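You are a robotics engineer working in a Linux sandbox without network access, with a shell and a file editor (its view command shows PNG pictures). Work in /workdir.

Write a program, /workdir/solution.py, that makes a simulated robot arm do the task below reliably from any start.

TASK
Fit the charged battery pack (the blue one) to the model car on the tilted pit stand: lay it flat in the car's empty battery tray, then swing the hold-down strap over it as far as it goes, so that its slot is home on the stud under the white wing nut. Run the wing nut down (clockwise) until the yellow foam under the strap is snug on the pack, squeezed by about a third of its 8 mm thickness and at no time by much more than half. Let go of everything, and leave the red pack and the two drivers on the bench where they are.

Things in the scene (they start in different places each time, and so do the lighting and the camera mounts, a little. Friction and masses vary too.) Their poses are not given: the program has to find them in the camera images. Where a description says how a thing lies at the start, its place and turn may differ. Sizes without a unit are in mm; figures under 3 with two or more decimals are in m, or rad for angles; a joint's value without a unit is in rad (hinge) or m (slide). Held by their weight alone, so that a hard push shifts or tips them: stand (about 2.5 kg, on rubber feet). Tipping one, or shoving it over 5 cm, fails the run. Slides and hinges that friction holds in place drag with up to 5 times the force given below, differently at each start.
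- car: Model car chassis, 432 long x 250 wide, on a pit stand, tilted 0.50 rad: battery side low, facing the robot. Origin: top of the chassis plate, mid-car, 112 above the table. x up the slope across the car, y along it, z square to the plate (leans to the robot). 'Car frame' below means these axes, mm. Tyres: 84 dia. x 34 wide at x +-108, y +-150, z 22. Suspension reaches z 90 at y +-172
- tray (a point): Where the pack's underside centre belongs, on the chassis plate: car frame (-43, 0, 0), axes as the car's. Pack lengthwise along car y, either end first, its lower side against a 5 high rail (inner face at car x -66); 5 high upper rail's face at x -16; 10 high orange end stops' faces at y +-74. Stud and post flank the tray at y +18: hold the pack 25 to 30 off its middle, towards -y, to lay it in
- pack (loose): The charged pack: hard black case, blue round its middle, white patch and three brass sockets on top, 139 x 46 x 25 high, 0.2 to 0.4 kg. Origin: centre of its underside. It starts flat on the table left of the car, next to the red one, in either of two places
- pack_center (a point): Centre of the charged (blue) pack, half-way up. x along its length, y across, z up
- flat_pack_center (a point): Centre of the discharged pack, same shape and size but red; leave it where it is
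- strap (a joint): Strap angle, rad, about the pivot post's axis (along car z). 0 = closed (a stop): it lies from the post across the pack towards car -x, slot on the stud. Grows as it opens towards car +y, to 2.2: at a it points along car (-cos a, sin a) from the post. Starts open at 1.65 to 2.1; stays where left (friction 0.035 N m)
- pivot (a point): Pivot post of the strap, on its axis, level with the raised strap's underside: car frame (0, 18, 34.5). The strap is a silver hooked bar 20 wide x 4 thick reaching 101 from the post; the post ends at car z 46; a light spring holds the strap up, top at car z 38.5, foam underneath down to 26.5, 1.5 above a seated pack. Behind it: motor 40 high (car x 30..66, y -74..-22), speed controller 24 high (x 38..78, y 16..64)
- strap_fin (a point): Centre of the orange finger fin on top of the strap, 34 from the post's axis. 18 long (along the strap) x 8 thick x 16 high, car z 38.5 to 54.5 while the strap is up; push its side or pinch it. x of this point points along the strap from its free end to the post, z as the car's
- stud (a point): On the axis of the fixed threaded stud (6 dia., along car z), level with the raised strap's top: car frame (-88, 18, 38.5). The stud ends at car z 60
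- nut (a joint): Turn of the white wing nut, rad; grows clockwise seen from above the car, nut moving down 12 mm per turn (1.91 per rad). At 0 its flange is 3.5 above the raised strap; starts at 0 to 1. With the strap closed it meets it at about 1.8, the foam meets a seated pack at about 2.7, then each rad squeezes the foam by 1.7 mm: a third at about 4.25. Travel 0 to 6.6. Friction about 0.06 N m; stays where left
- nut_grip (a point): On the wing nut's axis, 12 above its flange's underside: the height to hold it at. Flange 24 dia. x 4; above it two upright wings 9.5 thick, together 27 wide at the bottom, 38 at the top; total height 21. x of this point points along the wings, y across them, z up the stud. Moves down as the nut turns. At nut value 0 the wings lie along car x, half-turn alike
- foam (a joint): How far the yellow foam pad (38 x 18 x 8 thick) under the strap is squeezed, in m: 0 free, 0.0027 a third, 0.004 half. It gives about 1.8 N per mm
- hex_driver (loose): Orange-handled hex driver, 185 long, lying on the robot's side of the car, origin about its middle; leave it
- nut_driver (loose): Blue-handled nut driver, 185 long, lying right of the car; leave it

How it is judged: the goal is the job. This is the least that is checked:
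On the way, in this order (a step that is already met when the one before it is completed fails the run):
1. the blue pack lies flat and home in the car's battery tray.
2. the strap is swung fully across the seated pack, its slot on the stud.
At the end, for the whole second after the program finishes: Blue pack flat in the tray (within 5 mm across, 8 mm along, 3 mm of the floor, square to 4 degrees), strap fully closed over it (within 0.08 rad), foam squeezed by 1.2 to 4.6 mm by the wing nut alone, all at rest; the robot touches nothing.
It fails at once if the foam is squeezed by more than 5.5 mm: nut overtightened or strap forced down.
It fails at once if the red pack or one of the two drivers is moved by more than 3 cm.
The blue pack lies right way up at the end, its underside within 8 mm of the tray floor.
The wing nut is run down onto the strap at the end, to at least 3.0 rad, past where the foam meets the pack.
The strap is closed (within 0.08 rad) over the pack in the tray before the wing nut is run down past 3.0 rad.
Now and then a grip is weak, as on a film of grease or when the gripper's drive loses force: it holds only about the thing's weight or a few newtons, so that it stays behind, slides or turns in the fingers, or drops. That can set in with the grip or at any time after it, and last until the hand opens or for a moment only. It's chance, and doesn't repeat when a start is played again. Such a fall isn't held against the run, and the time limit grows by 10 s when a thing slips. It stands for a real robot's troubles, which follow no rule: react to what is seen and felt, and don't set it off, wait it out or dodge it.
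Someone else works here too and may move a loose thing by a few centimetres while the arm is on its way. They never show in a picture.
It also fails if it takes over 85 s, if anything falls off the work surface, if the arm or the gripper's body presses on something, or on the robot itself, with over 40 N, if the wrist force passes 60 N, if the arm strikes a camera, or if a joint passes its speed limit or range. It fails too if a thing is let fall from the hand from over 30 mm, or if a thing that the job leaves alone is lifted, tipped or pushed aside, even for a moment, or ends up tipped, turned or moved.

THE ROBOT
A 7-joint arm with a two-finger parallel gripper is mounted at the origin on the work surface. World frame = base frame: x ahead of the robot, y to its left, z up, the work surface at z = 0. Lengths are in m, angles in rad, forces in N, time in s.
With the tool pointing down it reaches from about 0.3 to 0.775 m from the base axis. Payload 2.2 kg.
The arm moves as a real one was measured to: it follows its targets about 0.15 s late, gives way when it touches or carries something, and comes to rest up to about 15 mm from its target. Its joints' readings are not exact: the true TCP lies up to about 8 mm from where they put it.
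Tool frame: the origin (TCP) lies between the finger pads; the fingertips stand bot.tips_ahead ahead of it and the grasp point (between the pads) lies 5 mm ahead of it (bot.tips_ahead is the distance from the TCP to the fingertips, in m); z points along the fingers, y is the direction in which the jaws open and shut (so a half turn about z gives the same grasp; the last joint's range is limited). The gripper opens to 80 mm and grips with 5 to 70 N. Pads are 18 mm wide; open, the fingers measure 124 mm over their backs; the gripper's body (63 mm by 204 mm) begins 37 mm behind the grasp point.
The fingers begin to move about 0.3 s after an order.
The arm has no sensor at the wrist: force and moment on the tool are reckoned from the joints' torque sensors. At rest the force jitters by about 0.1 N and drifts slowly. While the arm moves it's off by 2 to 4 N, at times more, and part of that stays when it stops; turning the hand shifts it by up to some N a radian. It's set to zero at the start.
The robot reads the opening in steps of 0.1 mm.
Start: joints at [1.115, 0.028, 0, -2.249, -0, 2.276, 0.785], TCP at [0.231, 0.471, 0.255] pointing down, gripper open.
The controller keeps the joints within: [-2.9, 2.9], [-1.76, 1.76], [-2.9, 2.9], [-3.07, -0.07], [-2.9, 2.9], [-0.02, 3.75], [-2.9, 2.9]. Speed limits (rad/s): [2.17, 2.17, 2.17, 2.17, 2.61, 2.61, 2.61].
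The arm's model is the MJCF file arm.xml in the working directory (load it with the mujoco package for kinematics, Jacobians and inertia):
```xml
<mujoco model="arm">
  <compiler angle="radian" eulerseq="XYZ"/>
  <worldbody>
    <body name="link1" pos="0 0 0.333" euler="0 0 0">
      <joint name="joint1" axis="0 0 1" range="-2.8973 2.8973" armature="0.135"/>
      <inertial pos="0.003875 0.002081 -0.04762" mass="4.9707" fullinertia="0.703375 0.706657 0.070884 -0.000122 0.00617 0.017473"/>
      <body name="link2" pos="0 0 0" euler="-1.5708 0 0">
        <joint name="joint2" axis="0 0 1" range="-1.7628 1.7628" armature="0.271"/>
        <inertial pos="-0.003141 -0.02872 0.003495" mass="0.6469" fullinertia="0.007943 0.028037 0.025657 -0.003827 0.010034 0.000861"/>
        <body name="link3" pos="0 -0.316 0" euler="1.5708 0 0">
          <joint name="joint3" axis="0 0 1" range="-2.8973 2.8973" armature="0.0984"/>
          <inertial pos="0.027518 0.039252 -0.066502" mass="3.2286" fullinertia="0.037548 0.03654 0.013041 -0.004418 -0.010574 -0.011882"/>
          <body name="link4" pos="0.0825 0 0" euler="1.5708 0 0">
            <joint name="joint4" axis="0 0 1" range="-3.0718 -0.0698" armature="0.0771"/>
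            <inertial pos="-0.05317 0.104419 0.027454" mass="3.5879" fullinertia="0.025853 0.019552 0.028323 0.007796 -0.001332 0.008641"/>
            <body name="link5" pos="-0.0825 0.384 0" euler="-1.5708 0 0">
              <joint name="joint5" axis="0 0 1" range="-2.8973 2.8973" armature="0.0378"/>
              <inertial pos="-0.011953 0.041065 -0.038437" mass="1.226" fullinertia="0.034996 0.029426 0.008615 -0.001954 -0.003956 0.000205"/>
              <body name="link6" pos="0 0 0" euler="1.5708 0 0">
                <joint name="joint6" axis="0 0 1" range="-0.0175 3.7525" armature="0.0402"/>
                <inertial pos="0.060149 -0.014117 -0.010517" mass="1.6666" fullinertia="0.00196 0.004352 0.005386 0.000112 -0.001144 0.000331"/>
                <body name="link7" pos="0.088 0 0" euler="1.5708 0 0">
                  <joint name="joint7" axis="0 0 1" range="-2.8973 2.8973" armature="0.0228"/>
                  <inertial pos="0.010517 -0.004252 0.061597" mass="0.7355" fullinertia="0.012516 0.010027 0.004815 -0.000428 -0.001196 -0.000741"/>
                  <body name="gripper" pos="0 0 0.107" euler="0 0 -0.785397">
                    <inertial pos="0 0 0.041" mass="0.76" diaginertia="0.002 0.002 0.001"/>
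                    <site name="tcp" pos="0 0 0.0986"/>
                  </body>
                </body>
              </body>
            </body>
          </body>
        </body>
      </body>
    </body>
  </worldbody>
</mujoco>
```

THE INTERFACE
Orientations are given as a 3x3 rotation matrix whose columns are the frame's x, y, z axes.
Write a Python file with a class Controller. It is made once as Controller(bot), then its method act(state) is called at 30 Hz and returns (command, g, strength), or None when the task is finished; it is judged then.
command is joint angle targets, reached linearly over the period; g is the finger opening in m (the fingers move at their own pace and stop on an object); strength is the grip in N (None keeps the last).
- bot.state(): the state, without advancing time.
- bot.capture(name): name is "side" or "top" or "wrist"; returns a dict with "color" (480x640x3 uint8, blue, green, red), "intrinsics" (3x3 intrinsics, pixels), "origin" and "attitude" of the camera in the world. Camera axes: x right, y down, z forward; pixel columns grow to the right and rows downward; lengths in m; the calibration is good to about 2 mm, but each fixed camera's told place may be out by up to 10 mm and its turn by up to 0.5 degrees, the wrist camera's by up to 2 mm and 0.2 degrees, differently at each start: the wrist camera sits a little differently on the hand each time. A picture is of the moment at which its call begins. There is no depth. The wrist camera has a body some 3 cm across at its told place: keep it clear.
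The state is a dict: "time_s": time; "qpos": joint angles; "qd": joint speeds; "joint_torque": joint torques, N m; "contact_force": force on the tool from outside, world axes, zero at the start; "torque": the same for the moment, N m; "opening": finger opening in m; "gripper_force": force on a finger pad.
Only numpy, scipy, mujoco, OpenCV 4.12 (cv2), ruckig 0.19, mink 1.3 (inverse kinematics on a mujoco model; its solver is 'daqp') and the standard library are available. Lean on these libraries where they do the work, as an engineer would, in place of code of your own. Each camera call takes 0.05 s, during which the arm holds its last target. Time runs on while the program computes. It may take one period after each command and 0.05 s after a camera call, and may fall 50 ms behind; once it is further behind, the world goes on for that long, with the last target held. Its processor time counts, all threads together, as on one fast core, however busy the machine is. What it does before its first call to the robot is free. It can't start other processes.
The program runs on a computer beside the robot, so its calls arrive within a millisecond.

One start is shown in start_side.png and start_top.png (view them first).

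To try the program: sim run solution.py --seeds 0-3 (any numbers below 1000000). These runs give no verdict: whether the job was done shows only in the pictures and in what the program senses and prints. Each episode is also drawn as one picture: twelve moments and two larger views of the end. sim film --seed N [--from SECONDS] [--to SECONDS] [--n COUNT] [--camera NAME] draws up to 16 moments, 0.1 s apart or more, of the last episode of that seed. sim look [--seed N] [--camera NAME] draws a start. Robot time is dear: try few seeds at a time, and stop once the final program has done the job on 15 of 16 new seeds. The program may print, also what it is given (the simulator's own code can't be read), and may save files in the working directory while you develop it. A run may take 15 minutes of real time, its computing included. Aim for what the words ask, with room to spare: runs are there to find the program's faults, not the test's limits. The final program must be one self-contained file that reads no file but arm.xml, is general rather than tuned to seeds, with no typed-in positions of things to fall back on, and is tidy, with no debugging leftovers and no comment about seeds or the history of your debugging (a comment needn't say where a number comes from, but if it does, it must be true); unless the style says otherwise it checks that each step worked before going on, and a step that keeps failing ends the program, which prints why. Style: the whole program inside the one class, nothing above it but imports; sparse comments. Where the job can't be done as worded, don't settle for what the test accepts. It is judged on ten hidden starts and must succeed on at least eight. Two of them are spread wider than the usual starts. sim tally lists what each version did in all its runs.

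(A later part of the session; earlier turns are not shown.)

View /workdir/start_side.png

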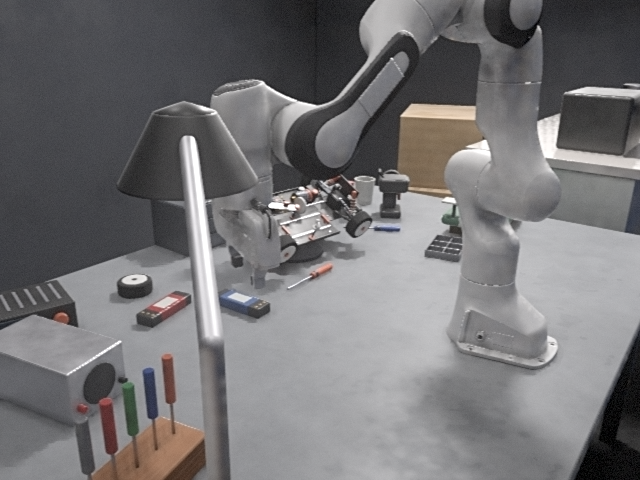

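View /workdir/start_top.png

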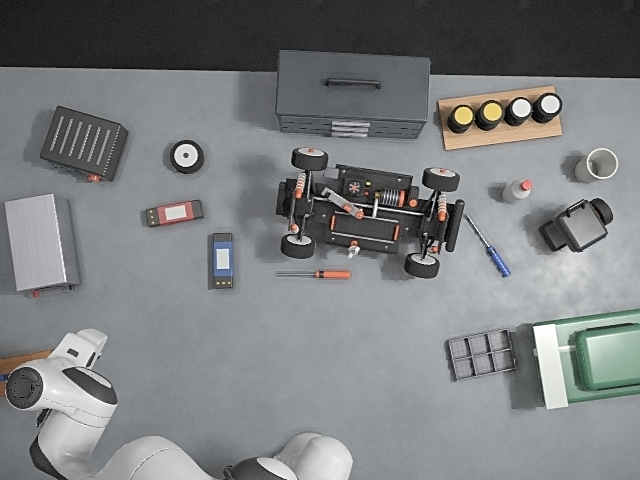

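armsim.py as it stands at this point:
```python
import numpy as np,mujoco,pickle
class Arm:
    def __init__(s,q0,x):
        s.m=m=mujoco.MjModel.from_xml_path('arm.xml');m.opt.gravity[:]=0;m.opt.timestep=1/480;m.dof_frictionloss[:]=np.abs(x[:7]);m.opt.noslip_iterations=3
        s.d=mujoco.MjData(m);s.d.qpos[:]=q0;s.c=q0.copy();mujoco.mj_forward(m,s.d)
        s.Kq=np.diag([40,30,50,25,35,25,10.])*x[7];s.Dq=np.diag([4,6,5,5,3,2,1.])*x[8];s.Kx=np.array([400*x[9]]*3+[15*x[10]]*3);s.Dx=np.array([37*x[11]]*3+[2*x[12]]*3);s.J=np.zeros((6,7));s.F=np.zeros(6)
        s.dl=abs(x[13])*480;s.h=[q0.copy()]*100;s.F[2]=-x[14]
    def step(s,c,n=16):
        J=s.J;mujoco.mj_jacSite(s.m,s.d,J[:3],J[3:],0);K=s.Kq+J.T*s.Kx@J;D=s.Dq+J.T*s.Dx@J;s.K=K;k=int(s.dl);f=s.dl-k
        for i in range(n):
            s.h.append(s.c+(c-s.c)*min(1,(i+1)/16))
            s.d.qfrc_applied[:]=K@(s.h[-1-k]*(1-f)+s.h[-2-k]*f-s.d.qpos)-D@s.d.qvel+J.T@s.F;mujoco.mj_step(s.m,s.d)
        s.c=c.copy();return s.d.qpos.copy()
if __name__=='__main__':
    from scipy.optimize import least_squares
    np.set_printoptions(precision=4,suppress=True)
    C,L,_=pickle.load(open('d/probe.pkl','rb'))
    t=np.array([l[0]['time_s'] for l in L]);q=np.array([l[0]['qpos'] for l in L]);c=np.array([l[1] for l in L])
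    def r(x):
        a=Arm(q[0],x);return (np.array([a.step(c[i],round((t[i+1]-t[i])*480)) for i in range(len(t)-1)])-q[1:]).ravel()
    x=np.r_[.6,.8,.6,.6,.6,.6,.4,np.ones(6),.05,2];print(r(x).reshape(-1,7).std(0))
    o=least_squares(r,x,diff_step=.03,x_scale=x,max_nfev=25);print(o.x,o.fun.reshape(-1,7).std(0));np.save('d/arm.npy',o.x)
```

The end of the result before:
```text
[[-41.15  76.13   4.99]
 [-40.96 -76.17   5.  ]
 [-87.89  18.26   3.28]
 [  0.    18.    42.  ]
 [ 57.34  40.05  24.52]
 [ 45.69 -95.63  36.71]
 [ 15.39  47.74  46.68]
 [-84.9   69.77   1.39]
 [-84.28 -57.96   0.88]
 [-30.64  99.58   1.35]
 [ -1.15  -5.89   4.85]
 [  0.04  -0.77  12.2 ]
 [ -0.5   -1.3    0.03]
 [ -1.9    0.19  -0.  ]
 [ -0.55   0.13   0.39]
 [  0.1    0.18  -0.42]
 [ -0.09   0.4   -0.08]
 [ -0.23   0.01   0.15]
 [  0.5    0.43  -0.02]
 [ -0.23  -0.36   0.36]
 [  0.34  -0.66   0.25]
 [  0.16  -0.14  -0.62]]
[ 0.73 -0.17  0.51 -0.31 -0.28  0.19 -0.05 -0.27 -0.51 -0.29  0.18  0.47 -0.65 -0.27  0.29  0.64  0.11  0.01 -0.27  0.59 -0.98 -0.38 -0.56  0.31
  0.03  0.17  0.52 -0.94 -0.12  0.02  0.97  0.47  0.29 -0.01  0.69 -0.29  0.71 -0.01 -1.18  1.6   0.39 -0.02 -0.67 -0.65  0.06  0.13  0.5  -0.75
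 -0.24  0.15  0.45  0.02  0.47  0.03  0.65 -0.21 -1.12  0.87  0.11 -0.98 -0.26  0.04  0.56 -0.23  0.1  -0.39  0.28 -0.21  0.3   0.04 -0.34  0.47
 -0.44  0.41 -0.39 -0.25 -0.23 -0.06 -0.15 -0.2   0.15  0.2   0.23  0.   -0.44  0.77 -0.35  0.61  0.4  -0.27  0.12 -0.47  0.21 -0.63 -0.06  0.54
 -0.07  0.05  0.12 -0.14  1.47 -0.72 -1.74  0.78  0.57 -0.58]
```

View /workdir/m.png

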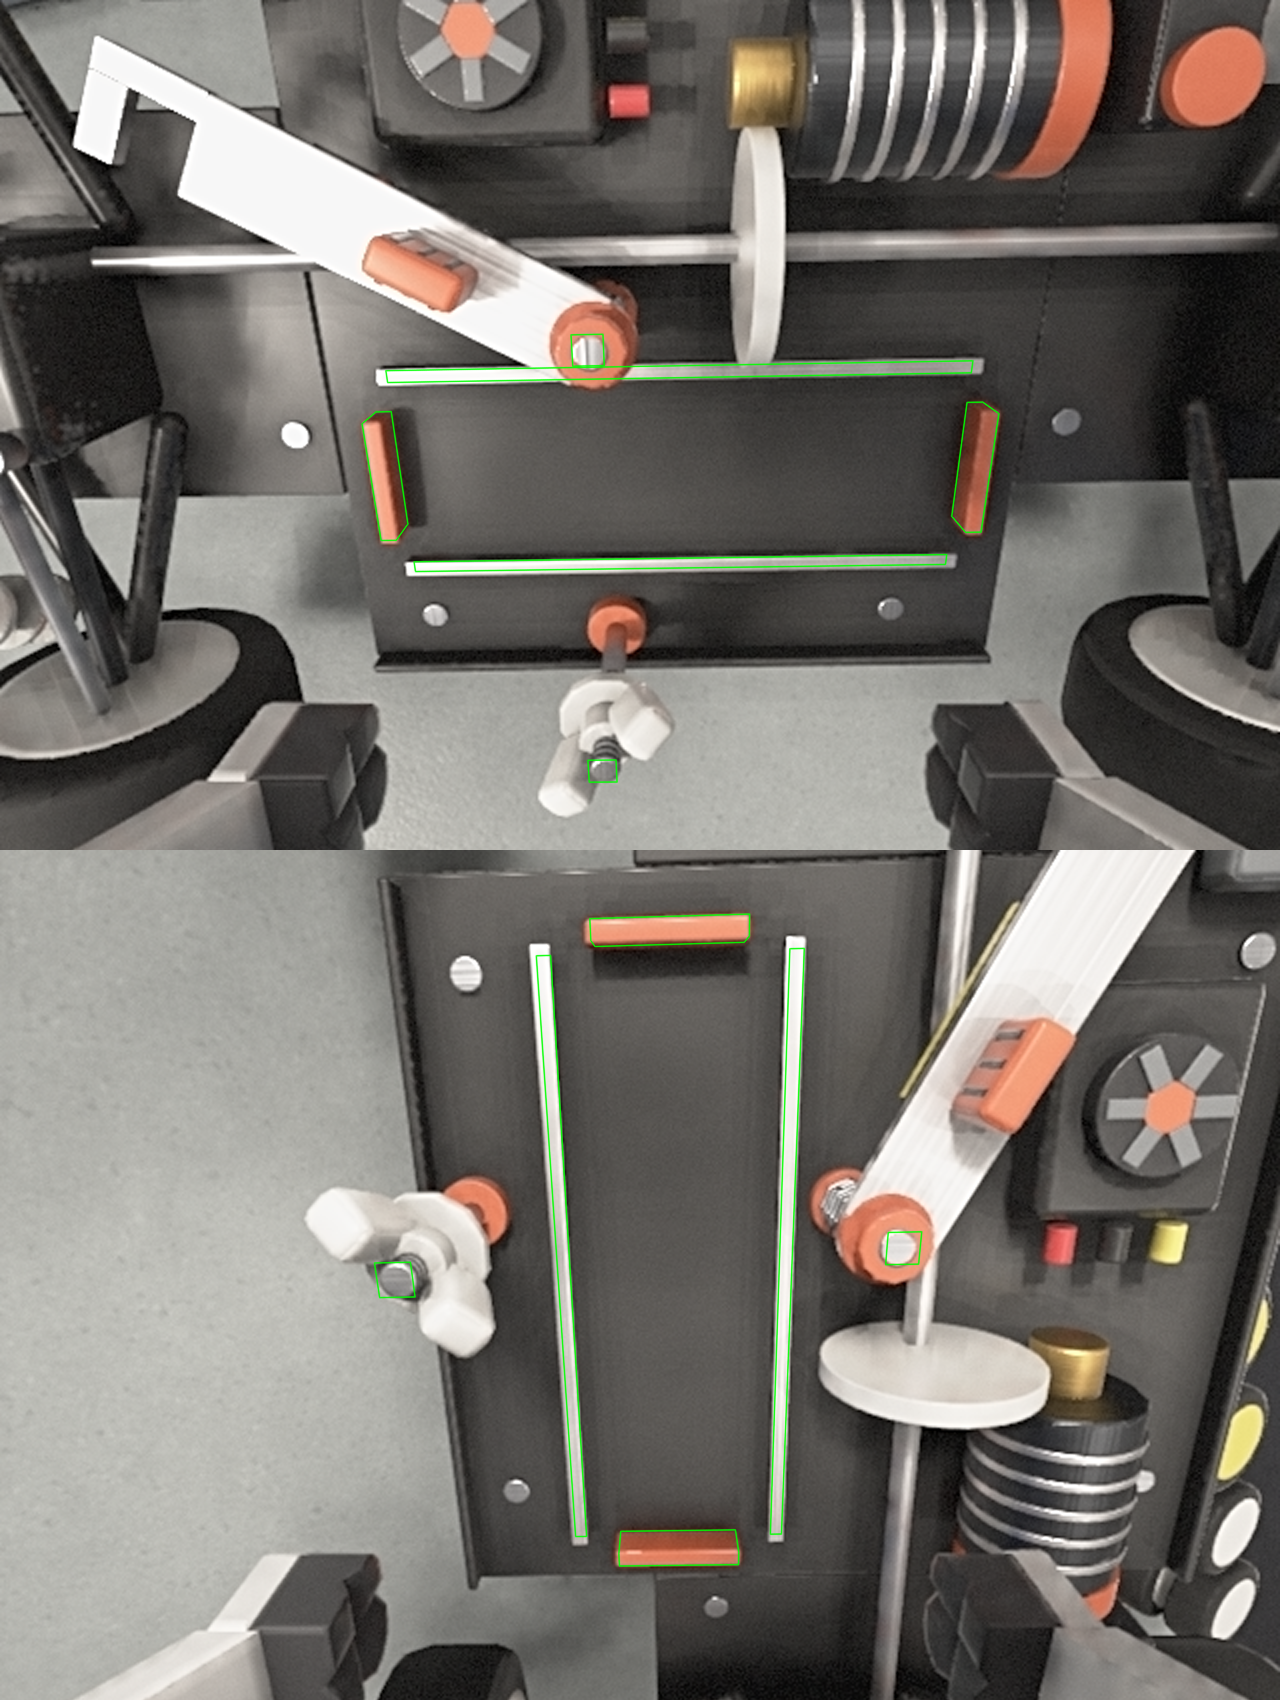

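```bash
cd /workdir; cat > solution.py <<'E'
from collections import deque

import cv2
import mink
import mujoco
import numpy as np
import ruckig
from scipy.interpolate import CubicSpline
from scipy.ndimage import map_coordinates
from scipy.optimize import least_squares
from scipy.spatial.transform import Rotation


class Controller:
    """Lays the blue pack in the car's tray, closes the strap and runs the wing nut down.

    Poses are 4x4 matrices and lengths are in mm. Steps are generators that yield once a period.
    """

    CAR_TILT, CAR_HEIGHT = 0.5, 112
    # Orange parts in the car frame: +y end stop, stud collar, fan hub, -y end stop, disc by the motor.
    MARKS = np.array([[-41, 76, 5], [-88, 18, 3], [57.5, 40, 24.5], [-41, -76, 5], [46, -96, 36.5]])
    # Corners of the white patch in the pack frame.
    PATCH = np.array([[26, 16, 25.3], [26, -16, 25.3], [-26, -16, 25.3], [-26, 16, 25.3]])
    GRIP_OFFSET, GRIP_HEIGHT = 28, 22.5
    NUT_GOAL, NUT_LEAD, WING = 4.25, 1.91, 9.5

    PERIOD, LAG, JOINT_SPEED = 1 / 30, 0.2, np.array([1.3, 1.3, 1.3, 1.3, 1.7, 1.7, 1.9])
    JOINT_STIFFNESS = np.diag([40.0, 30, 50, 25, 35, 25, 10])
    TOOL_STIFFNESS = np.diag([750.0, 750, 750, 15, 15, 15])
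    JOINT_FRICTION = np.array([0.75, 1.0, 0.65, 0.65, 0.7, 0.8, 0.4])

    def __init__(self, bot):
        cv2.setNumThreads(1)
        self.model = mujoco.MjModel.from_xml_path("arm.xml")
        self.arm = mink.Configuration(self.model)
        self.reach = mink.FrameTask("tcp", "site", 1.0, 0.3)
        self.posture = mink.PostureTask(self.model, np.array([0, 0, 2e-3, 0, 2e-3, 0, 0]))
        self.posture.set_target(np.zeros(7))
        self.bot = bot
        self.tips = 1000 * bot.tips_ahead
        self.state = bot.state()
        self.q = np.array(self.state["qpos"])
        self.history = deque([(self.now - self.PERIOD, self.q)], maxlen=10)
        self.forces = deque([self.state["contact_force"]], maxlen=3)
        self.integral = np.zeros(7)
        self.compliant = False
        self.jaws, self.strength = 80, 70
        self.mount = np.zeros(3)
        self.car = None
        self.steps = self.job()

    def act(self, state):
        self.state = state
        self.forces.append(state["contact_force"])
        try:
            next(self.steps)
        except StopIteration:
            return None
        except RuntimeError as reason:
            self.say(f"giving up: {reason}")
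            return None
        return self.servo(), self.jaws / 1000, self.strength

    def say(self, text):
        print(f"{self.now:5.1f} s  {text}")

    # ---- The job

    def job(self):
        nut = yield from self.survey()
        yield from self.fit_pack()
        yield from self.close_strap()
        yield from self.run_nut_down(nut)
        self.say("done")

    def survey(self):
        """Locates the car and the wrist camera's offset; returns the nut's angle."""
        self.car = self.find_car(self.look("top"))
        self.posture.set_target(self.solve(self.over_car(-60, 0, 50, 0), self.q, 60))
        views = []
        route = [self.over_car(-43, 150, 220, 0), self.over_car(-35, -10, 135, 0)]
        for poses in (route, [self.lookout()]):
            yield from self.move(poses, 450)
            yield from self.settle(3)
            views.append(self.look())
            if not self.fit_car(views, self.MARKS):
                raise RuntimeError("the wrist camera cannot make out the battery tray")
        nut = self.nut_angle(views, -0.1, 1.1)
        self.say(f"car at {self.car[:3, 3].round()} mm, nut at {nut:.2f} rad")
        return nut

    def inspect(self):
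        """Rises to the lookout and takes a picture, following the car if it has shifted."""
        x, y, z = (np.linalg.inv(self.car) @ self.target)[:3, 3]
        yield from self.move([self.target @ self.pose(z=min(z - 100, 0))], 200)
        yield from self.move([self.lookout()], 250)
        yield from self.settle(2)
        view = self.look()
        if np.median(self.match_marks(view, self.MARKS[:3])[1]) > 4:
            self.fit_car([view], self.MARKS[:3])
        return view

    def fit_pack(self):
        for _ in range(4):
            if not (yield from self.pick_pack()):
                continue
            if not (yield from self.carry_pack()):
                continue
            yield from self.lay_pack()
            pack = self.find_pack((yield from self.inspect()))
            if self.seated(pack):
                return
        raise RuntimeError("the pack could not be seated in the tray")

    def pick_pack(self):
        top = self.look("top")
        pack, red = self.spot_pack(top, self.blue(top)), self.spot_pack(top, self.red(top))
        if pack is None:
            raise RuntimeError("the blue pack is not in sight")
        self.jaws = 70
        grasp = self.choose_grasp(pack, red)
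        high = self.pose(z=240) @ grasp
        yield from self.move([self.gateway(high), self.pose(z=200) @ grasp, self.pose(z=90) @ grasp], 450)
        for height in (45, 0, None):
            yield from self.settle(2)
            pack = self.find_pack(self.look(), self.tool)
            if pack is None:
                return False
            if height is not None:
                yield from self.move([self.pose(z=height) @ self.grasp_on(self.levelled(pack))], 120)
        yield from self.grip(0, 70)
        self.say(f"grip {self.opening:.1f}")
        self.held_pack()
        return True

    def choose_grasp(self, pack, red):
        """Takes the end of the pack that leaves room for the hand and needs the least turning."""
        ground = np.linalg.inv(self.levelled(self.car))
        outline = np.array([[x, y, 0] for x in (-32, 32) for y in (-102, 0, 102)] + [[95, 0, 0]])

        def clearance(points, half):
            return np.linalg.norm(np.maximum(np.abs(points[:, :2]) - half, 0), axis=1).min()

        def cost(grasp):
            total = abs(self.wrap(self.heading(ground @ grasp) - np.pi / 2))
            total += max(0, 30 - clearance(self.apply(ground @ grasp, outline), (135, 216))) / 5
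            if red is not None:
                fingers = self.apply(np.linalg.inv(red) @ grasp, [[0, 45, 0], [0, -45, 0]])
                total += max(0, 30 - clearance(fingers, (70, 23))) / 3
            return total

        return min((self.grasp_on(pack @ self.pose(yaw=turn)) for turn in (0, np.pi)), key=cost)

    def carry_pack(self):
        start = self.target
        yield from self.move([self.pose(z=25) @ start], 120)
        yield from self.wait(0.2)
        self.held_pack()
        high = self.pose(z=190) @ start
        yield from self.move([self.pose(z=100) @ start, high, self.gateway(high), self.over_car(-41, -self.GRIP_OFFSET, 110)], 350)
        yield from self.settle(1.5)
        return True

    def lay_pack(self):
        held = self.held_pack()
        if held is None:
            raise RuntimeError("lost")

        def hand(x, z):
            return self.car @ self.pose(x, 0, z, np.pi / 2) @ np.linalg.inv(held)

        yield from self.move([hand(-41, 70), hand(-41, 16)], 110, self.bump(15))
        yield from self.settle(0.7)
        held = self.held_pack()
        touch = self.bump(7)
        if not (yield from self.move([hand(-41, -2)], 22, touch)):
            yield from self.wait(0.6, touch)
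        self.say(f"down {(np.linalg.inv(self.car) @ self.tool @ held)[:3, 3].round(1)}")
        floor = (np.linalg.inv(self.car) @ self.tool @ held)[2, 3]
        yield from self.move([hand(-43.5, floor)], 20)
        yield from self.wait(0.3)
        self.relax()
        yield from self.grip(56)
        self.stiffen()

    def held_pack(self):
        """The pack's pose in the tool frame, or None if it is not seen between the fingers."""
        pack = self.find_pack(self.look(), self.tool)
        if pack is None or abs(self.opening - 46) > 3:
            return None
        return np.linalg.inv(self.tool) @ pack

    def seated(self, pack):
        if pack is None:
            return False
        local = np.linalg.inv(self.car) @ pack
        off = self.apply(local, [0, 0, 25]) - [-43, 0, 25]
        tilt = np.hypot(*local[:2, 2])
        self.say(f"pack lies {off.round(1)} mm from home, tilted {tilt:.2f} rad")
        return bool(np.all(np.abs(off) < [4.5, 6, 3])) and tilt < 0.07 and abs(local[0, 0]) < 0.05

    def close_strap(self):
        angle = self.strap_angle(self.look())
        for attempt in range(3):
            def hand(a, lead=0.0, lift=0.0):
                strap = self.car @ self.pose(0, 18, 0, -a)
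                return strap @ self.down(-34, -lead, 43.5 + self.tips + lift, facing)

            facing = min((np.pi, 0), key=lambda f: abs(self.wrist_at(f - angle / 2)))
            self.jaws = 24
            yield from self.move([self.over_car(-15, 30, 105, (np.pi / 2 + facing - angle) / 2),
                                  hand(angle, lift=28)], 250)
            yield from self.settle(2)
            if not (yield from self.move([hand(angle)], 70, self.bump(12))):
                yield from self.grip(12, 30)
                arc = [hand(a, 2) for a in np.linspace(angle, 0, 9)[1:]]
                if not (yield from self.move(arc, 40, self.bump(18))):
                    home = self.bump(7)
                    yield from self.move([hand(0, 4.5 + attempt)], 15, home)
                    yield from self.wait(0.6, home)
                self.relax()
                yield from self.grip(24)
            self.stiffen()
            angle = self.strap_angle((yield from self.inspect()))
            self.say(f"strap at {angle:.3f} rad")
            if angle < 0.04:
                return
        raise RuntimeError("the strap does not close")

    def run_nut_down(self, nut):
        for _ in range(5):
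            def hand(n, lift=0.0):
                flange_top = 46 - self.NUT_LEAD * n
                return self.over_car(-88, 18, flange_top + 1.5 + self.tips + lift, facing - n)

            def pried():
                return self.opening > self.WING + 2.5

            facing = max(f for f in np.pi * np.arange(-1, 3) if self.wrist_at(f - nut) > -2.7)
            end = min(self.NUT_GOAL, nut + 2.7 - self.wrist_at(facing - nut))
            self.jaws = 24
            yield from self.move([self.over_car(-70, 18, 105, (np.pi / 2 + facing - nut) / 2),
                                  hand(nut, 26)], 250)
            yield from self.settle(1.5)
            yield from self.move([hand(nut)], 60, self.bump(12))
            yield from self.settle(0.7, 0.6)
            self.relax()
            yield from self.grip(0, 70)
            self.say(f"nut grip {self.opening:.1f}")
            if abs(self.opening - self.WING) < 2:
                jam = self.bump(25)
                turn = [hand(n) for n in np.linspace(nut, end, 9)[1:]]
                yield from self.move(turn, 2.6, lambda: pried() or jam())
                yield from self.wait(0.5)
                nut = end + (facing - self.heading(np.linalg.inv(self.car) @ self.tool) - end - 1) % (-2 * np.pi) + 1
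            self.say(f"nut turned to {nut:.2f} grip {self.opening:.1f}")
            yield from self.grip(24)
            self.stiffen()
            seen = self.nut_angle([(yield from self.inspect())], nut - 1.2, nut + 0.5)
            self.say(f"nut seen at {seen:.2f}")
            if abs(nut - self.NUT_GOAL) < 0.25:
                return
        raise RuntimeError("the wing nut does not run down")

    # ---- Vision

    def look(self, camera="wrist"):
        tool = self.forward(self.bot.state()["qpos"])
        shot = self.bot.capture(camera)
        pose = np.eye(4)
        pose[:3, :3], pose[:3, 3] = shot["attitude"], 1000 * np.asarray(shot["origin"])
        carrier = tool[:3, :3] if camera == "wrist" else np.zeros((3, 3))
        return {"image": shot["color"], "K": np.asarray(shot["intrinsics"]), "pose": pose, "carrier": carrier}

    def camera(self, view):
        return self.pose(*(view["carrier"] @ self.mount)) @ view["pose"]

    def project(self, view, points):
        rays = self.apply(np.linalg.inv(self.camera(view)), points) @ view["K"].T
        return rays[..., :2] / rays[..., 2:]

    def on_plane(self, view, pixels, frame, height):
        """Where the pixels' rays meet the plane z = height of a frame, in that frame."""
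        camera = np.linalg.inv(frame) @ self.camera(view)
        rays = np.c_[pixels, np.ones(len(pixels))] @ (camera[:3, :3] @ np.linalg.inv(view["K"])).T
        return camera[:3, 3] + rays * (height - camera[2, 3]) / rays[:, 2:]

    @staticmethod
    def sample(image, pixels):
        return map_coordinates(image, [pixels[..., 1], pixels[..., 0]], order=1)

    @staticmethod
    def channels(view):
        return cv2.split(cv2.GaussianBlur(view["image"], (0, 0), 0.8).astype(np.float32))

    def orange(self, view):
        b, g, r = self.channels(view)
        tint = r - g
        core = tint > 0.5 * cv2.dilate(tint, np.ones((7, 7)))
        return np.uint8(core & (tint > 0.15 * r + 8) & (g - b < 0.9 * tint) & (g - b > 0.08 * tint))

    def blue(self, view):
        b, g, r = self.channels(view)
        return np.uint8((b - r > 0.2 * b + 8) & (b - g > 0.1 * b + 3))

    def red(self, view):
        b, g, r = self.channels(view)
        return np.uint8((r - g > 0.2 * r + 8) & (g - b < 0.15 * (r - g)))

    def orange_spots(self, view):
        contours = cv2.findContours(self.orange(view), cv2.RETR_EXTERNAL, cv2.CHAIN_APPROX_SIMPLE)[0]
        moments = [cv2.moments(cv2.convexHull(contour)) for contour in contours]
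        spots = [[m["m10"] / m["m00"], m["m01"] / m["m00"]] for m in moments if m["m00"] > 60]
        if not spots:
            raise RuntimeError("the car is not in the wrist camera's view")
        return np.array(spots)

    def find_car(self, view):
        """Tries each orange spot as the pivot post, scoring orange parts and dark tyres around it."""
        mask = self.orange(view)
        distance = cv2.distanceTransform(1 - mask, cv2.DIST_L2, 3)
        nearness = cv2.GaussianBlur(np.exp(-distance ** 2 / 8), (0, 0), 1)
        grey = self.channels(view)[1]
        dark = np.float32(grey < 0.65 * np.median(grey))
        parts = [[x, y, 8] for x in (-53, -29) for y in (-76, 76)] + [[48, -72, 36], *self.MARKS]
        tyres = [[x, y + d, 55] for x in (-108, 108) for y in (-150, 150) for d in (-20, 20)]
        post = self.apply(self.tilted(0), [0, 18, 42])
        pixels = np.unique(np.argwhere(mask)[:, ::-1] // 2, axis=0) * 2 + 0.5
        posts = self.on_plane(view, pixels, np.eye(4), self.CAR_HEIGHT + post[2])
        best, car = 0, None
        for yaw in np.arange(-1, 1, 0.025):
            turn = self.tilted(yaw)
            origins = posts - self.apply(turn, [0, 18, 42])
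            scores = sum(weight * self.sample(image, self.project(view, origins[:, None] + self.apply(turn, points))).mean(1)
                         for weight, image, points in ((0.7, nearness, parts), (0.3, dark, tyres)))
            if scores.size and scores.max() > best:
                best, car = scores.max(), self.pose(*origins[scores.argmax()]) @ turn
        if best < 0.5:
            raise RuntimeError("the car is not in sight")
        return car

    def match_marks(self, view, marks):
        """The orange spot that goes with each mark, and how far it is from where it was expected."""
        spots = self.orange_spots(view)
        offsets = spots - self.project(view, self.apply(self.car, marks))[:, None]
        shifts = np.vstack([[0, 0], offsets[np.linalg.norm(offsets, axis=2) < 70]])
        misses = np.linalg.norm(offsets - shifts[:, None, None], axis=3)
        chosen = misses[np.minimum(misses.min(2), 20).sum(1).argmin()].argmin(1)
        return spots[chosen], np.linalg.norm(offsets[np.arange(len(marks)), chosen], axis=1)

    def fit_car(self, views, marks):
        """Refines the car's pose and the camera's offset on the hand; keeps both if the fit is poor."""
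        car, mount = self.car, self.mount
        seen = np.vstack([self.match_marks(view, marks)[0] for view in views])
        spread = np.array([20, 20, 10, 0.006, 0.006, 0.1, 1.5, 1.5, 0.01])

        def residuals(x):
            shift, turn, offset = (x * spread).reshape(3, 3)
            change = self.pose(*shift)
            change[:3, :3] = Rotation.from_rotvec(turn).as_matrix()
            self.car, self.mount = car @ change, mount + offset
            expected = np.vstack([self.project(view, self.apply(self.car, marks)) for view in views])
            lean = (self.car[2, :2] - [np.sin(self.CAR_TILT), 0]) / 0.008
            return np.r_[(expected - seen).ravel() / 0.7, x[:3], x[5:], lean]

        x = least_squares(residuals, np.zeros(9), loss="soft_l1", f_scale=1.5, max_nfev=30).x
        misses = 0.7 * np.linalg.norm(residuals(x)[:seen.size].reshape(-1, 2), axis=1)
        good = np.mean(misses < 3) > 0.7
        if not good:
            self.car, self.mount = car, mount
        return good

    def spot_pack(self, view, mask):
        """Rough pose of a pack on the table, from its coloured band."""
        best, pack = 30, None
        mask = cv2.morphologyEx(mask, cv2.MORPH_CLOSE, np.ones((5, 5)))
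        for contour in cv2.findContours(mask, cv2.RETR_EXTERNAL, cv2.CHAIN_APPROX_SIMPLE)[0]:
            outline = self.on_plane(view, contour[:, 0], np.eye(4), 22)[:, :2]
            centre, size, degrees = cv2.minAreaRect(np.float32(outline))
            miss = np.hypot(max(size) - 86, 1.5 * (min(size) - 46))
            if miss < best and 250 < np.hypot(*centre) < 850:
                best, pack = miss, self.pose(*centre, 0, np.radians(degrees + 90 * (size[0] < size[1])))
        return pack

    def find_pack(self, view, along=None):
        """Pose of the pack from the white patch in its blue band, its x the way of the frame `along`."""
        contours, links = cv2.findContours(self.blue(view), cv2.RETR_CCOMP, cv2.CHAIN_APPROX_SIMPLE)
        holes = [c for i, c in enumerate(contours) if links[0, i, 3] >= 0 and cv2.contourArea(c) > 800]
        for hole in sorted(holes, key=cv2.contourArea, reverse=True):
            corners = np.float32(cv2.approxPolyN(cv2.convexHull(hole), 4)).reshape(4, 2)
            corners = corners[np.argsort(np.arctan2(*(corners - corners.mean(0)).T[::-1]))]
            if corners.min() < 0 or np.any(corners.max(0) >= view["image"].shape[1::-1]):
                continue
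            corners = cv2.cornerSubPix(self.channels(view)[2], corners, (8, 8), (2, 2), (3, 20, 0.01))
            fits = []
            for first in (0, 1):
                pixels = np.float64(np.roll(corners, first, 0))
                _, turns, shifts, _ = cv2.solvePnPGeneric(self.PATCH, pixels, view["K"], None, flags=cv2.SOLVEPNP_SQPNP)
                for turn, shift in zip(turns, shifts):
                    turn, shift = cv2.solvePnPRefineLM(self.PATCH, pixels, view["K"], None, turn, shift)
                    pack = self.pose(*shift.ravel())
                    pack[:3, :3] = cv2.Rodrigues(turn)[0]
                    pack = self.camera(view) @ pack
                    fits.append((np.abs(self.project(view, self.apply(pack, self.PATCH)) - pixels).max(), pack))
            miss, pack = min(fits, key=lambda fit: fit[0], default=(np.inf, None))
            if miss < 2.5:
                backwards = along is not None and pack[:3, 0] @ along[:3, 0] < 0
                return pack @ self.pose(yaw=np.pi * backwards)
        return None

    def strap_angle(self, view):
        x, y, _ = (self.on_plane(view, self.orange_spots(view), self.car, 46.5) - [0, 18, 0]).T
        angles = np.arctan2(y, -x)
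        misses = np.where((angles > -0.2) & (angles < 2.35), np.abs(np.hypot(x, y) - 34), np.inf)
        if misses.min() > 5:
            raise RuntimeError("the strap's fin is not in sight")
        return angles[misses.argmin()]

    def nut_angle(self, views, low, high):
        """The angle in a range at which the outline of the wings' bright tops fits the pictures best."""
        edges = [([r, side * 4.6], [0, side]) for r in (12, 14, 16, 17.5) for side in (-1, 1)]
        edges += [([r, y], [out, 0]) for r, out in ((19, 1), (10, -1)) for y in (-3, -1, 1, 3)]
        edges = np.pad(edges, ((0, 0), (0, 0), (0, 1)))
        points, normals = np.concatenate([edges, -edges]).transpose(1, 0, 2)
        probes = points + np.linspace(-1.5, 1.5, 7)[:, None, None] * normals
        angles = np.arange(low, high, 0.02)
        world = np.array([self.apply(self.car @ self.pose(-88, 18, 62.5 - self.NUT_LEAD * n, -n), probes)
                          for n in angles])
        scores = 0
        for view in views:
            levels = self.sample(self.channels(view)[2], self.project(view, world))
            steps = (levels[:, :-3] - levels[:, 3:]).max(1)
            scores = scores + np.tanh(steps / 15).mean(1) + levels[:, 0].mean(1) / 150
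        return angles[np.argmax(scores)]

    # ---- Motion

    def servo(self):
        """Joint targets for self.q, corrected for the soft arm's sag and friction."""
        times, past = zip(*self.history)
        error = [np.interp(self.now - self.LAG, times, joint) for joint in np.transpose(past)] - self.state["qpos"]
        if self.compliant:
            error[:6] = 0
        speed = (self.q - past[-1]) / self.PERIOD
        self.history.append((self.now, self.q))
        self.integral = np.clip(self.integral + 2.5 * self.PERIOD * np.clip(error, -0.015, 0.015), -0.06, 0.06)
        self.arm.update(self.state["qpos"])
        jacobian = self.arm.get_frame_jacobian("tcp", "site")
        stiffness = self.JOINT_STIFFNESS + jacobian.T @ self.TOOL_STIFFNESS @ jacobian
        friction = self.JOINT_FRICTION * (0.7 * np.tanh(speed / 0.005) + 0.35 * np.tanh(error / 0.002))
        command = self.q + self.integral + 0.3 * error + np.linalg.solve(stiffness, friction)
        return np.clip(command, *(self.model.jnt_range + [0.03, -0.03]).T)

    def solve(self, pose, q, iterations=12):
        self.arm.update(q)
        self.reach.set_target(mink.SE3.from_rotation_and_translation(mink.SO3.from_matrix(pose[:3, :3]), pose[:3, 3] / 1000))
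        for _ in range(iterations):
            step = mink.solve_ik(self.arm, [self.reach, self.posture], 1.0, "daqp", 1e-5)
            size = np.abs(step).max()
            self.arm.integrate_inplace(step, min(1.0, 0.3 / (size + 1e-9)))
            if size < 3e-3:
                break
        return self.arm.q

    def move(self, poses, speed, until=None):
        """Moves smoothly through the poses at up to `speed` mm/s; True if `until` cut it short."""
        knots, joints, last = [0.0], [self.q], self.target
        for pose in poses:
            length = np.linalg.norm(pose[:3, 3] - last[:3, 3])
            angle = Rotation.from_matrix(last[:3, :3].T @ pose[:3, :3]).magnitude()
            count = 1 + int(max(length / 35, angle / 0.6))
            for i in range(count):
                joints.append(self.solve(self.blend(last, pose, (i + 1) / count), joints[-1]))
                slowest = np.max(np.abs(joints[-1] - joints[-2]) / self.JOINT_SPEED)
                knots.append(knots[-1] + max(length / count / speed, slowest, 1e-3))
            if np.linalg.norm((self.forward(joints[-1]) - pose)[:3, 3]) > 10:
                raise RuntimeError("a place on the way is out of reach")
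            last = pose
        path = CubicSpline(knots, joints)
        limits, timing = ruckig.InputParameter(1), ruckig.Trajectory(1)
        limits.target_position = [knots[-1]]
        limits.max_velocity, limits.max_acceleration, limits.max_jerk = [1], [3], [20]
        ruckig.Ruckig(1).calculate(limits, timing)
        for t in np.arange(0, timing.duration, self.PERIOD) + self.PERIOD:
            self.q = path(timing.at_time(min(t, timing.duration))[0][0])
            yield
            if until and until():
                return True
        return False

    def wait(self, seconds, until=None):
        for _ in range(round(seconds / self.PERIOD)):
            yield
            if until and until():
                return True
        return False

    def settle(self, tolerance, patience=1.2):
        def there():
            error = np.linalg.norm((self.tool - self.target)[:3, 3])
            return error < tolerance and np.abs(self.state["qd"]).max() < 0.04 * tolerance

        yield from self.wait(self.LAG)
        yield from self.wait(patience, there)

    def grip(self, jaws, strength=None):
        """Orders an opening and waits for the fingers to stop."""
        self.jaws, self.strength = jaws, strength or self.strength
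        openings = deque(maxlen=4)

        def stopped():
            openings.append(self.opening)
            return len(openings) == 4 and np.ptp(openings) < 0.25

        yield from self.wait(0.4)
        yield from self.wait(1.5, stopped)

    def bump(self, newtons):
        """A test for the force on the tool having changed by this much from now."""
        base = np.mean(self.forces, axis=0)
        return lambda: np.linalg.norm(np.mean(self.forces, axis=0) - base) > newtons

    def relax(self):
        """Lets the arm give way to what it touches; only the hand's turn is still corrected."""
        self.compliant = True

    def stiffen(self):
        """Takes up exact tracking again from where the arm is."""
        self.compliant = False
        self.q = np.array(self.state["qpos"])
        self.history.clear()
        self.history.append((self.now - self.PERIOD, self.q))

    # ---- Geometry

    @property
    def now(self):
        return self.state["time_s"]

    @property
    def opening(self):
        return 1000 * self.state["opening"]

    @property
    def tool(self):
        return self.forward(self.state["qpos"])

    @property
    def target(self):
        return self.forward(self.q)

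    def forward(self, q):
        self.arm.update(q)
        pose = self.arm.get_transform_frame_to_world("tcp", "site").as_matrix()
        pose[:3, 3] *= 1000
        return pose

    def over_car(self, x, y, z, yaw=np.pi / 2):
        return self.car @ self.down(x, y, z, yaw)

    def lookout(self):
        return self.over_car(-43, 15, 115)

    def gateway(self, other):
        """A pose clear of the car's low left wheel, on the way between the tray and `other`."""
        pose = self.blend(other, self.lookout(), 0.6)
        pose[:3, 3] = self.apply(self.car, [-70, 150, 175])
        return pose

    def grasp_on(self, pack):
        return pack @ self.down(-self.GRIP_OFFSET, 0, self.GRIP_HEIGHT, 0)

    def wrist_at(self, yaw):
        """The last joint's angle for a hand yaw in the car frame, reckoned from the lookout."""
        return self.q[6] + np.pi / 2 - yaw

    def tilted(self, yaw):
        pose = np.eye(4)
        pose[:3, :3] = Rotation.from_euler("ZY", [yaw, -self.CAR_TILT]).as_matrix()
        return pose

    def levelled(self, pose):
        return self.pose(*pose[:3, 3], self.heading(pose))

    def down(self, x, y, z, yaw):
        return self.pose(x, y, z, yaw) @ np.diag([1, -1, -1, 1])

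    @staticmethod
    def pose(x=0.0, y=0.0, z=0.0, yaw=0.0):
        c, s = np.cos(yaw), np.sin(yaw)
        return np.array([[c, -s, 0, x], [s, c, 0, y], [0, 0, 1, z], [0, 0, 0, 1]])

    @staticmethod
    def blend(a, b, share):
        pose = a + share * (b - a)
        turn = Rotation.from_matrix(a[:3, :3].T @ b[:3, :3]).as_rotvec()
        pose[:3, :3] = a[:3, :3] @ Rotation.from_rotvec(share * turn).as_matrix()
        return pose

    @staticmethod
    def apply(pose, points):
        return np.asarray(points) @ pose[:3, :3].T + pose[:3, 3]

    @staticmethod
    def heading(pose):
        return np.arctan2(pose[1, 0], pose[0, 0])

    @staticmethod
    def wrap(angle):
        return (angle + np.pi) % (2 * np.pi) - np.pi
E
cat > tail.txt <<'E'

import pickle,time
Base=Controller
class Controller(Base):
    def __init__(s,bot):
        np.set_printoptions(precision=2,suppress=True,linewidth=150)
        s.L=[];s.V=[];super().__init__(bot);s.tag=None
    def look(s,camera='wrist'):
        v=super().look(camera);v['t']=s.now;v['name']=camera;v['tool']=s.tool;s.V.append(v)
        if s.tag is None: s.tag=str(int(v['K'][0,0]*100));print('tag',s.tag)
        return v
    def held_pack(s,*a):
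        h=super().held_pack(*a)
        s.say('  held '+('None' if h is None else f"{s.apply(h,[0,0,25])} n {h[:2,2]} yaw {h[1,0]:.3f}")+f' open {s.opening:.1f}');return h
    def fit_car(s,v,m):
        g=super().fit_car(v,m);s.say(f'  fit {g} {s.car[:3,3]} yaw {s.heading(s.car):.2f} mount {s.mount} miss {np.concatenate([s.match_marks(k,m)[1] for k in v])} q {s.q}');return g
    def act(s,st):
        try: r=super().act(st)
        except Exception:
            import traceback;print(traceback.format_exc());r=None
        if r is None or st['time_s']>84.5 and not hasattr(s,'dumped'): s.dumped=1;pickle.dump((s.L,s.V,s.car,s.mount),open(f'd/r{s.tag}.pkl','wb'))
        if r is not None: s.L.append((st,s.q,r[0],s.tool,s.target))
        return r
E
cat > dev.sh <<'E'
cat solution.py tail.txt > dev.py; sim run dev.py --seeds $1
E
cat > off.py <<'E'
import pickle,numpy as np,cv2,time
from solution import Controller
np.set_printoptions(precision=2,suppress=True,linewidth=150)
class Bot:
    tips_ahead=.0136
    def state(s): return dict(time_s=0,qpos=np.array([1.115,.028,0,-2.249,0,2.276,.785]),contact_force=np.zeros(3),opening=.08)
def view(c):
    P=np.eye(4);P[:3,:3]=c['attitude'];P[:3,3]=c['origin']*1e3;return dict(image=c['color'],K=c['intrinsics'],pose=P,carrier=c.get('R',np.zeros((3,3))))
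def load(tag):
    L,V,car,mount=pickle.load(open(f'd/r{tag}.pkl','rb'));s=Controller(Bot());s.car=car;s.mount=mount;return s,L,V
E
cat > t1.py <<'E'
from off import *
s=Controller(Bot());top=view(pickle.load(open('d/p_top.pkl','rb')));V=[view(c) for c in pickle.load(open('d/probe.pkl','rb'))[0]]
t=time.time();s.car=s.find_car(top);print(s.car,time.time()-t);print(s.spot_pack(top,s.blue(top)),s.spot_pack(top,s.red(top)))
t=time.time();print(s.fit_car([V[4]],s.MARKS),s.fit_car([V[4],V[7]],s.MARKS),s.car,s.mount,time.time()-t,s.match_marks(V[7],s.MARKS)[1])
for v in V[:3]: t=time.time();print(s.find_pack(v)[:3,2:].T.ravel(),time.time()-t)
for v in V[3:]:
    print(s.nut_angle([v],-.8,2.2))
    try: print('  strap',s.strap_angle(v))
    except RuntimeError as e: print(e)
for x,y,a in [(x,y,a) for x in (500,580,660) for y,a in ((-250,.35),(-150,.2),(-100,-.2),(0,-.25),(80,-.4))]:
    s=Controller(Bot());s.car=s.pose(x,y,112)@s.tilted(a);s.posture.set_target(s.solve(s.over_car(-60,0,50,0),s.q,60));print(x,y,a)
    for P in ([s.over_car(-43,150,220,0),s.over_car(-35,-10,135,0)],[s.lookout()],[s.over_car(-41,-28,22)],[s.over_car(-88,18,55)],[s.over_car(17,47,55)]):
        n=len(list(s.move(P,450)));print('   ',n,s.q,np.linalg.norm((s.target-P[-1])[:3,3]).round(2),np.abs(s.target-P[-1])[:3,:3].max().round(4))
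E
python t1.py
```

```text
[[   0.86    0.22   -0.47  583.46]
 [  -0.2     0.97    0.11 -209.81]
 [   0.48    0.      0.88  112.  ]
 [   0.      0.      0.      1.  ]] 0.06687426567077637
[[  0.81  -0.58   0.   372.59]
 [  0.58   0.81   0.   314.44]
 [  0.     0.     1.     0.  ]
 [  0.     0.     0.     1.  ]] [[ -0.05  -1.     0.   594.64]
 [  1.    -0.05   0.   323.71]
 [  0.     0.     1.     0.  ]
 [  0.     0.     0.     1.  ]]
True True [[   0.86    0.21   -0.46  577.81]
 [  -0.19    0.98    0.09 -214.5 ]
 [   0.47    0.01    0.88  113.9 ]
 [   0.      0.      0.      1.  ]] [-0.35 -1.72  0.  ] 0.021993637084960938 [ 0.54  0.57  0.65  3.87 61.31]
[  0.03   0.04   1.   363.04 306.29  -9.35] 0.012439250946044922
[  0.02   0.02   1.   362.5  307.41  -5.53] 0.004399299621582031
[ -0.02   0.01   1.   367.19 306.38  -9.03] 0.00420069694519043
0.8000000000000014
  strap 2.0120982506811114
0.6400000000000012
  strap 2.0194968301374057
0.8600000000000014
  strap 2.0408402411889104
0.8400000000000014
  strap 2.0354973785611588
2.1400000000000023
  strap 2.050164030183269
0.9000000000000015
  strap 0.7539220656387343
2.0600000000000023
  strap 2.0321386481618293
0.6200000000000012
  strap 2.048822646788037
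500 -250 0.35
    119 [ 0.85 -0.5  -1.59 -2.53 -0.13  2.76 -0.25] 0.01 0.0
    39 [ 0.88 -0.5  -1.62 -2.6  -0.15  2.85 -1.8 ] 0.01 0.0
    30 [ 1.52 -0.6  -2.2  -2.39 -0.1   2.98 -1.87] 0.0 0.0
    22 [ 1.21 -0.53 -2.   -2.62 -0.08  3.04 -1.95] 0.0 0.0
    23 [ 1.35 -0.44 -1.89 -2.55 -0.06  2.99 -1.71] 0.0 0.0
500 -150 0.2
    112 [ 0.57 -0.38 -1.11 -2.8  -0.01  3.    0.02] 0.03 0.0
    40 [ 0.69 -0.35 -1.16 -2.85  0.08  3.1  -1.58] 0.04 0.0
    39 [ 1.72 -0.45 -2.14 -2.61  0.38  3.26 -1.92] 0.01 0.0
    23 [ 1.37 -0.42 -1.83 -2.85  0.35  3.36 -1.89] 0.0 0.0
    23 [ 1.61 -0.25 -1.83 -2.68  0.36  3.2  -1.64] 0.0 0.0
500 -100 -0.2
    57 [-0.18 -0.27 -0.05 -2.95  0.    3.18  0.76] 0.0 0.0
    38 [-0.3  -0.18  0.15 -2.95 -0.02  3.27 -0.71] 0.01 0.0001
    25 [-0.34  0.24  0.05 -2.77 -0.1   3.51 -0.78] 0.0 0.0
    21 [-0.08  0.14 -0.04 -2.94  0.09  3.58 -0.79] 0.0 0.0
    28 [ 0.43  0.12 -0.47 -2.68  0.2   3.28 -0.82] 0.04 0.0002
500 0 -0.25
    62 [ 0.04 -0.29 -0.17 -2.88 -1.07  3.02  1.94] 0.04 0.0002
    36 [-0.21 -0.19  0.14 -2.81 -1.22  3.07  0.61] 0.05 0.0002
    31 [-0.63  0.22  0.44 -2.51 -2.12  3.02  1.34] 0.0 0.0
    20 [-0.48  0.08  0.45 -2.65 -2.06  2.99  1.45] 0.0 0.0
    28 [-0.53  0.13  0.51 -2.51 -1.37  2.98  0.75] 0.02 0.0001
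500 80 -0.4
    53 [ 0.48 -0.26 -0.25 -2.77 -1.07  2.74  2.37] 0.01 0.0
    38 [ 0.44 -0.14 -0.16 -2.71 -1.12  2.78  0.91] 0.01 0.0
    26 [ 0.17  0.17 -0.1  -2.55 -1.71  2.93  1.35] 0.01 0.0
    20 [ 0.34  0.1  -0.07 -2.63 -1.54  2.85  1.36] 0.0 0.0
    23 [ 0.23  0.14 -0.02 -2.45 -1.12  2.84  0.87] 0.01 0.0001
580 -250 0.35
    93 [-1.46  0.24  0.89 -2.3   0.53  2.7  -0.62] 0.0 0.0
    40 [-1.52  0.27  0.99 -2.38  0.51  2.79 -2.18] 0.01 0.0
    23 [-1.18  0.59  0.67 -2.16  0.29  2.91 -2.06] 0.0 0.0
    21 [-1.44  0.48  0.88 -2.4   0.39  2.99 -2.18] 0.0 0.0
    23 [-1.18  0.4   0.8  -2.3   0.36  2.92 -1.94] 0.0 0.0
580 -150 0.2
    90 [-1.16  0.02  0.85 -2.51  0.91  2.85 -0.57] 0.02 0.0001
    39 [-1.42  0.09  1.17 -2.55  0.9   2.97 -2.12] 0.05 0.0001
    39 [-1.11  0.52  0.7  -2.39 -0.04  3.19 -1.48] 0.0 0.0
    21 [-1.32  0.41  0.89 -2.64 -0.05  3.29 -1.47] 0.0 0.0
    23 [-1.02  0.34  0.79 -2.44 -0.04  3.13 -1.27] 0.0 0.0
580 -100 -0.2
    60 [-0.2  -0.05  0.   -2.71 -0.09  3.16  0.88] 0.01 0.0001
    31 [-0.03  0.03 -0.22 -2.66 -0.67  3.19 -0.17] 0.06 0.0004
    33 [-0.25  0.36  0.02 -2.52 -0.03  3.38 -0.79] 0.0 0.0
    22 [ 0.03  0.25 -0.11 -2.7   0.1   3.45 -0.76] 0.0 0.0
    23 [ 0.19  0.28 -0.27 -2.42  0.01  3.18 -0.64] 0.0 0.0
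580 0 -0.25
    63 [ 0.25 -0.07 -0.33 -2.64 -0.95  3.02  1.87] 0.04 0.0002
    37 [ 0.57  0.02 -0.61 -2.59 -1.08  3.04  0.48] 0.04 0.0003
    49 [ 0.41  0.36 -0.37 -2.56  0.15  3.38 -0.59] 0.0 0.0
    25 [ 0.84  0.32 -0.61 -2.68  0.29  3.39 -0.54] 0.0 0.0
    23 [ 0.85  0.36 -0.7  -2.39  0.24  3.13 -0.53] 0.0 0.0
580 80 -0.4
    70 [ 1.03 -0.06 -0.84 -2.55 -1.01  2.77  2.28] 0.02 0.0001
    45 [ 1.65  0.26 -1.38 -2.56 -0.45  2.97  0.37] 0.47 0.0014
    34 [ 1.03  0.47 -0.79 -2.52  0.05  3.25 -0.09] 0.0 0.0
    23 [ 1.37  0.48 -0.96 -2.58  0.08  3.18  0.06] 0.0 0.0
    23 [ 1.14  0.48 -0.87 -2.29  0.08  2.98 -0.07] 0.0 0.0
660 -250 0.35
    86 [-1.1   0.39  0.61 -2.07  0.39  2.68 -0.44] 0.0 0.0
    40 [-1.12  0.4   0.66 -2.15  0.39  2.77 -2.01] 0.0 0.0
    22 [-0.93  0.7   0.5  -1.89  0.27  2.82 -1.96] 0.0 0.0
    22 [-1.11  0.56  0.64 -2.17  0.36  2.93 -2.07] 0.0 0.0
    23 [-0.85  0.52  0.53 -2.03  0.3   2.84 -1.83] 0.0 0.0
660 -150 0.2
    86 [-1.14  0.28  0.84 -2.32  0.28  2.93 -0.05] 0.01 0.0
    38 [-1.13  0.32  0.85 -2.37  0.15  3.02 -1.49] 0.01 0.0
    24 [-0.83  0.61  0.52 -2.13  0.06  3.08 -1.49] 0.0 0.0
    21 [-0.97  0.48  0.66 -2.39  0.09  3.2  -1.5 ] 0.0 0.0
    23 [-0.66  0.46  0.49 -2.16  0.05  3.03 -1.3 ] 0.0 0.0
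660 -100 -0.2
    62 [-0.04  0.13 -0.13 -2.45 -0.05  3.09  0.88] 0.0 0.0
    38 [ 0.09  0.2  -0.22 -2.44 -0.09  3.13 -0.6 ] 0.0 0.0
    22 [-0.18  0.49 -0.01 -2.26 -0.01  3.25 -0.77] 0.0 0.0
    21 [ 0.07  0.38 -0.16 -2.45  0.03  3.32 -0.68] 0.0 0.0
    23 [ 0.1   0.44 -0.17 -2.14 -0.02  3.06 -0.61] 0.0 0.0
660 0 -0.25
    65 [ 0.75  0.16 -0.75 -2.45 -0.32  3.05  1.38] 0.02 0.0001
    41 [ 0.82  0.26 -0.74 -2.43 -0.13  3.09 -0.28] 0.01 0.0
    27 [ 0.32  0.49 -0.32 -2.3   0.02  3.24 -0.48] 0.0 0.0
    23 [ 0.65  0.43 -0.53 -2.44  0.04  3.27 -0.36] 0.0 0.0
    23 [ 0.53  0.48 -0.45 -2.11  0.02  3.02 -0.39] 0.0 0.0
660 80 -0.4
    66 [ 1.18  0.26 -0.99 -2.37 -0.34  2.9   1.76] 0.01 0.0
    40 [ 1.11  0.36 -0.87 -2.31 -0.24  2.93  0.16] 0.0 0.0
    24 [ 0.75  0.55 -0.61 -2.26 -0.11  3.13  0.  ] 0.0 0.0
    21 [ 1.02  0.53 -0.74 -2.32 -0.12  3.09  0.15] 0.0 0.0
    23 [ 0.77  0.57 -0.59 -2.   -0.08  2.88  0.  ] 0.0 0.0
```

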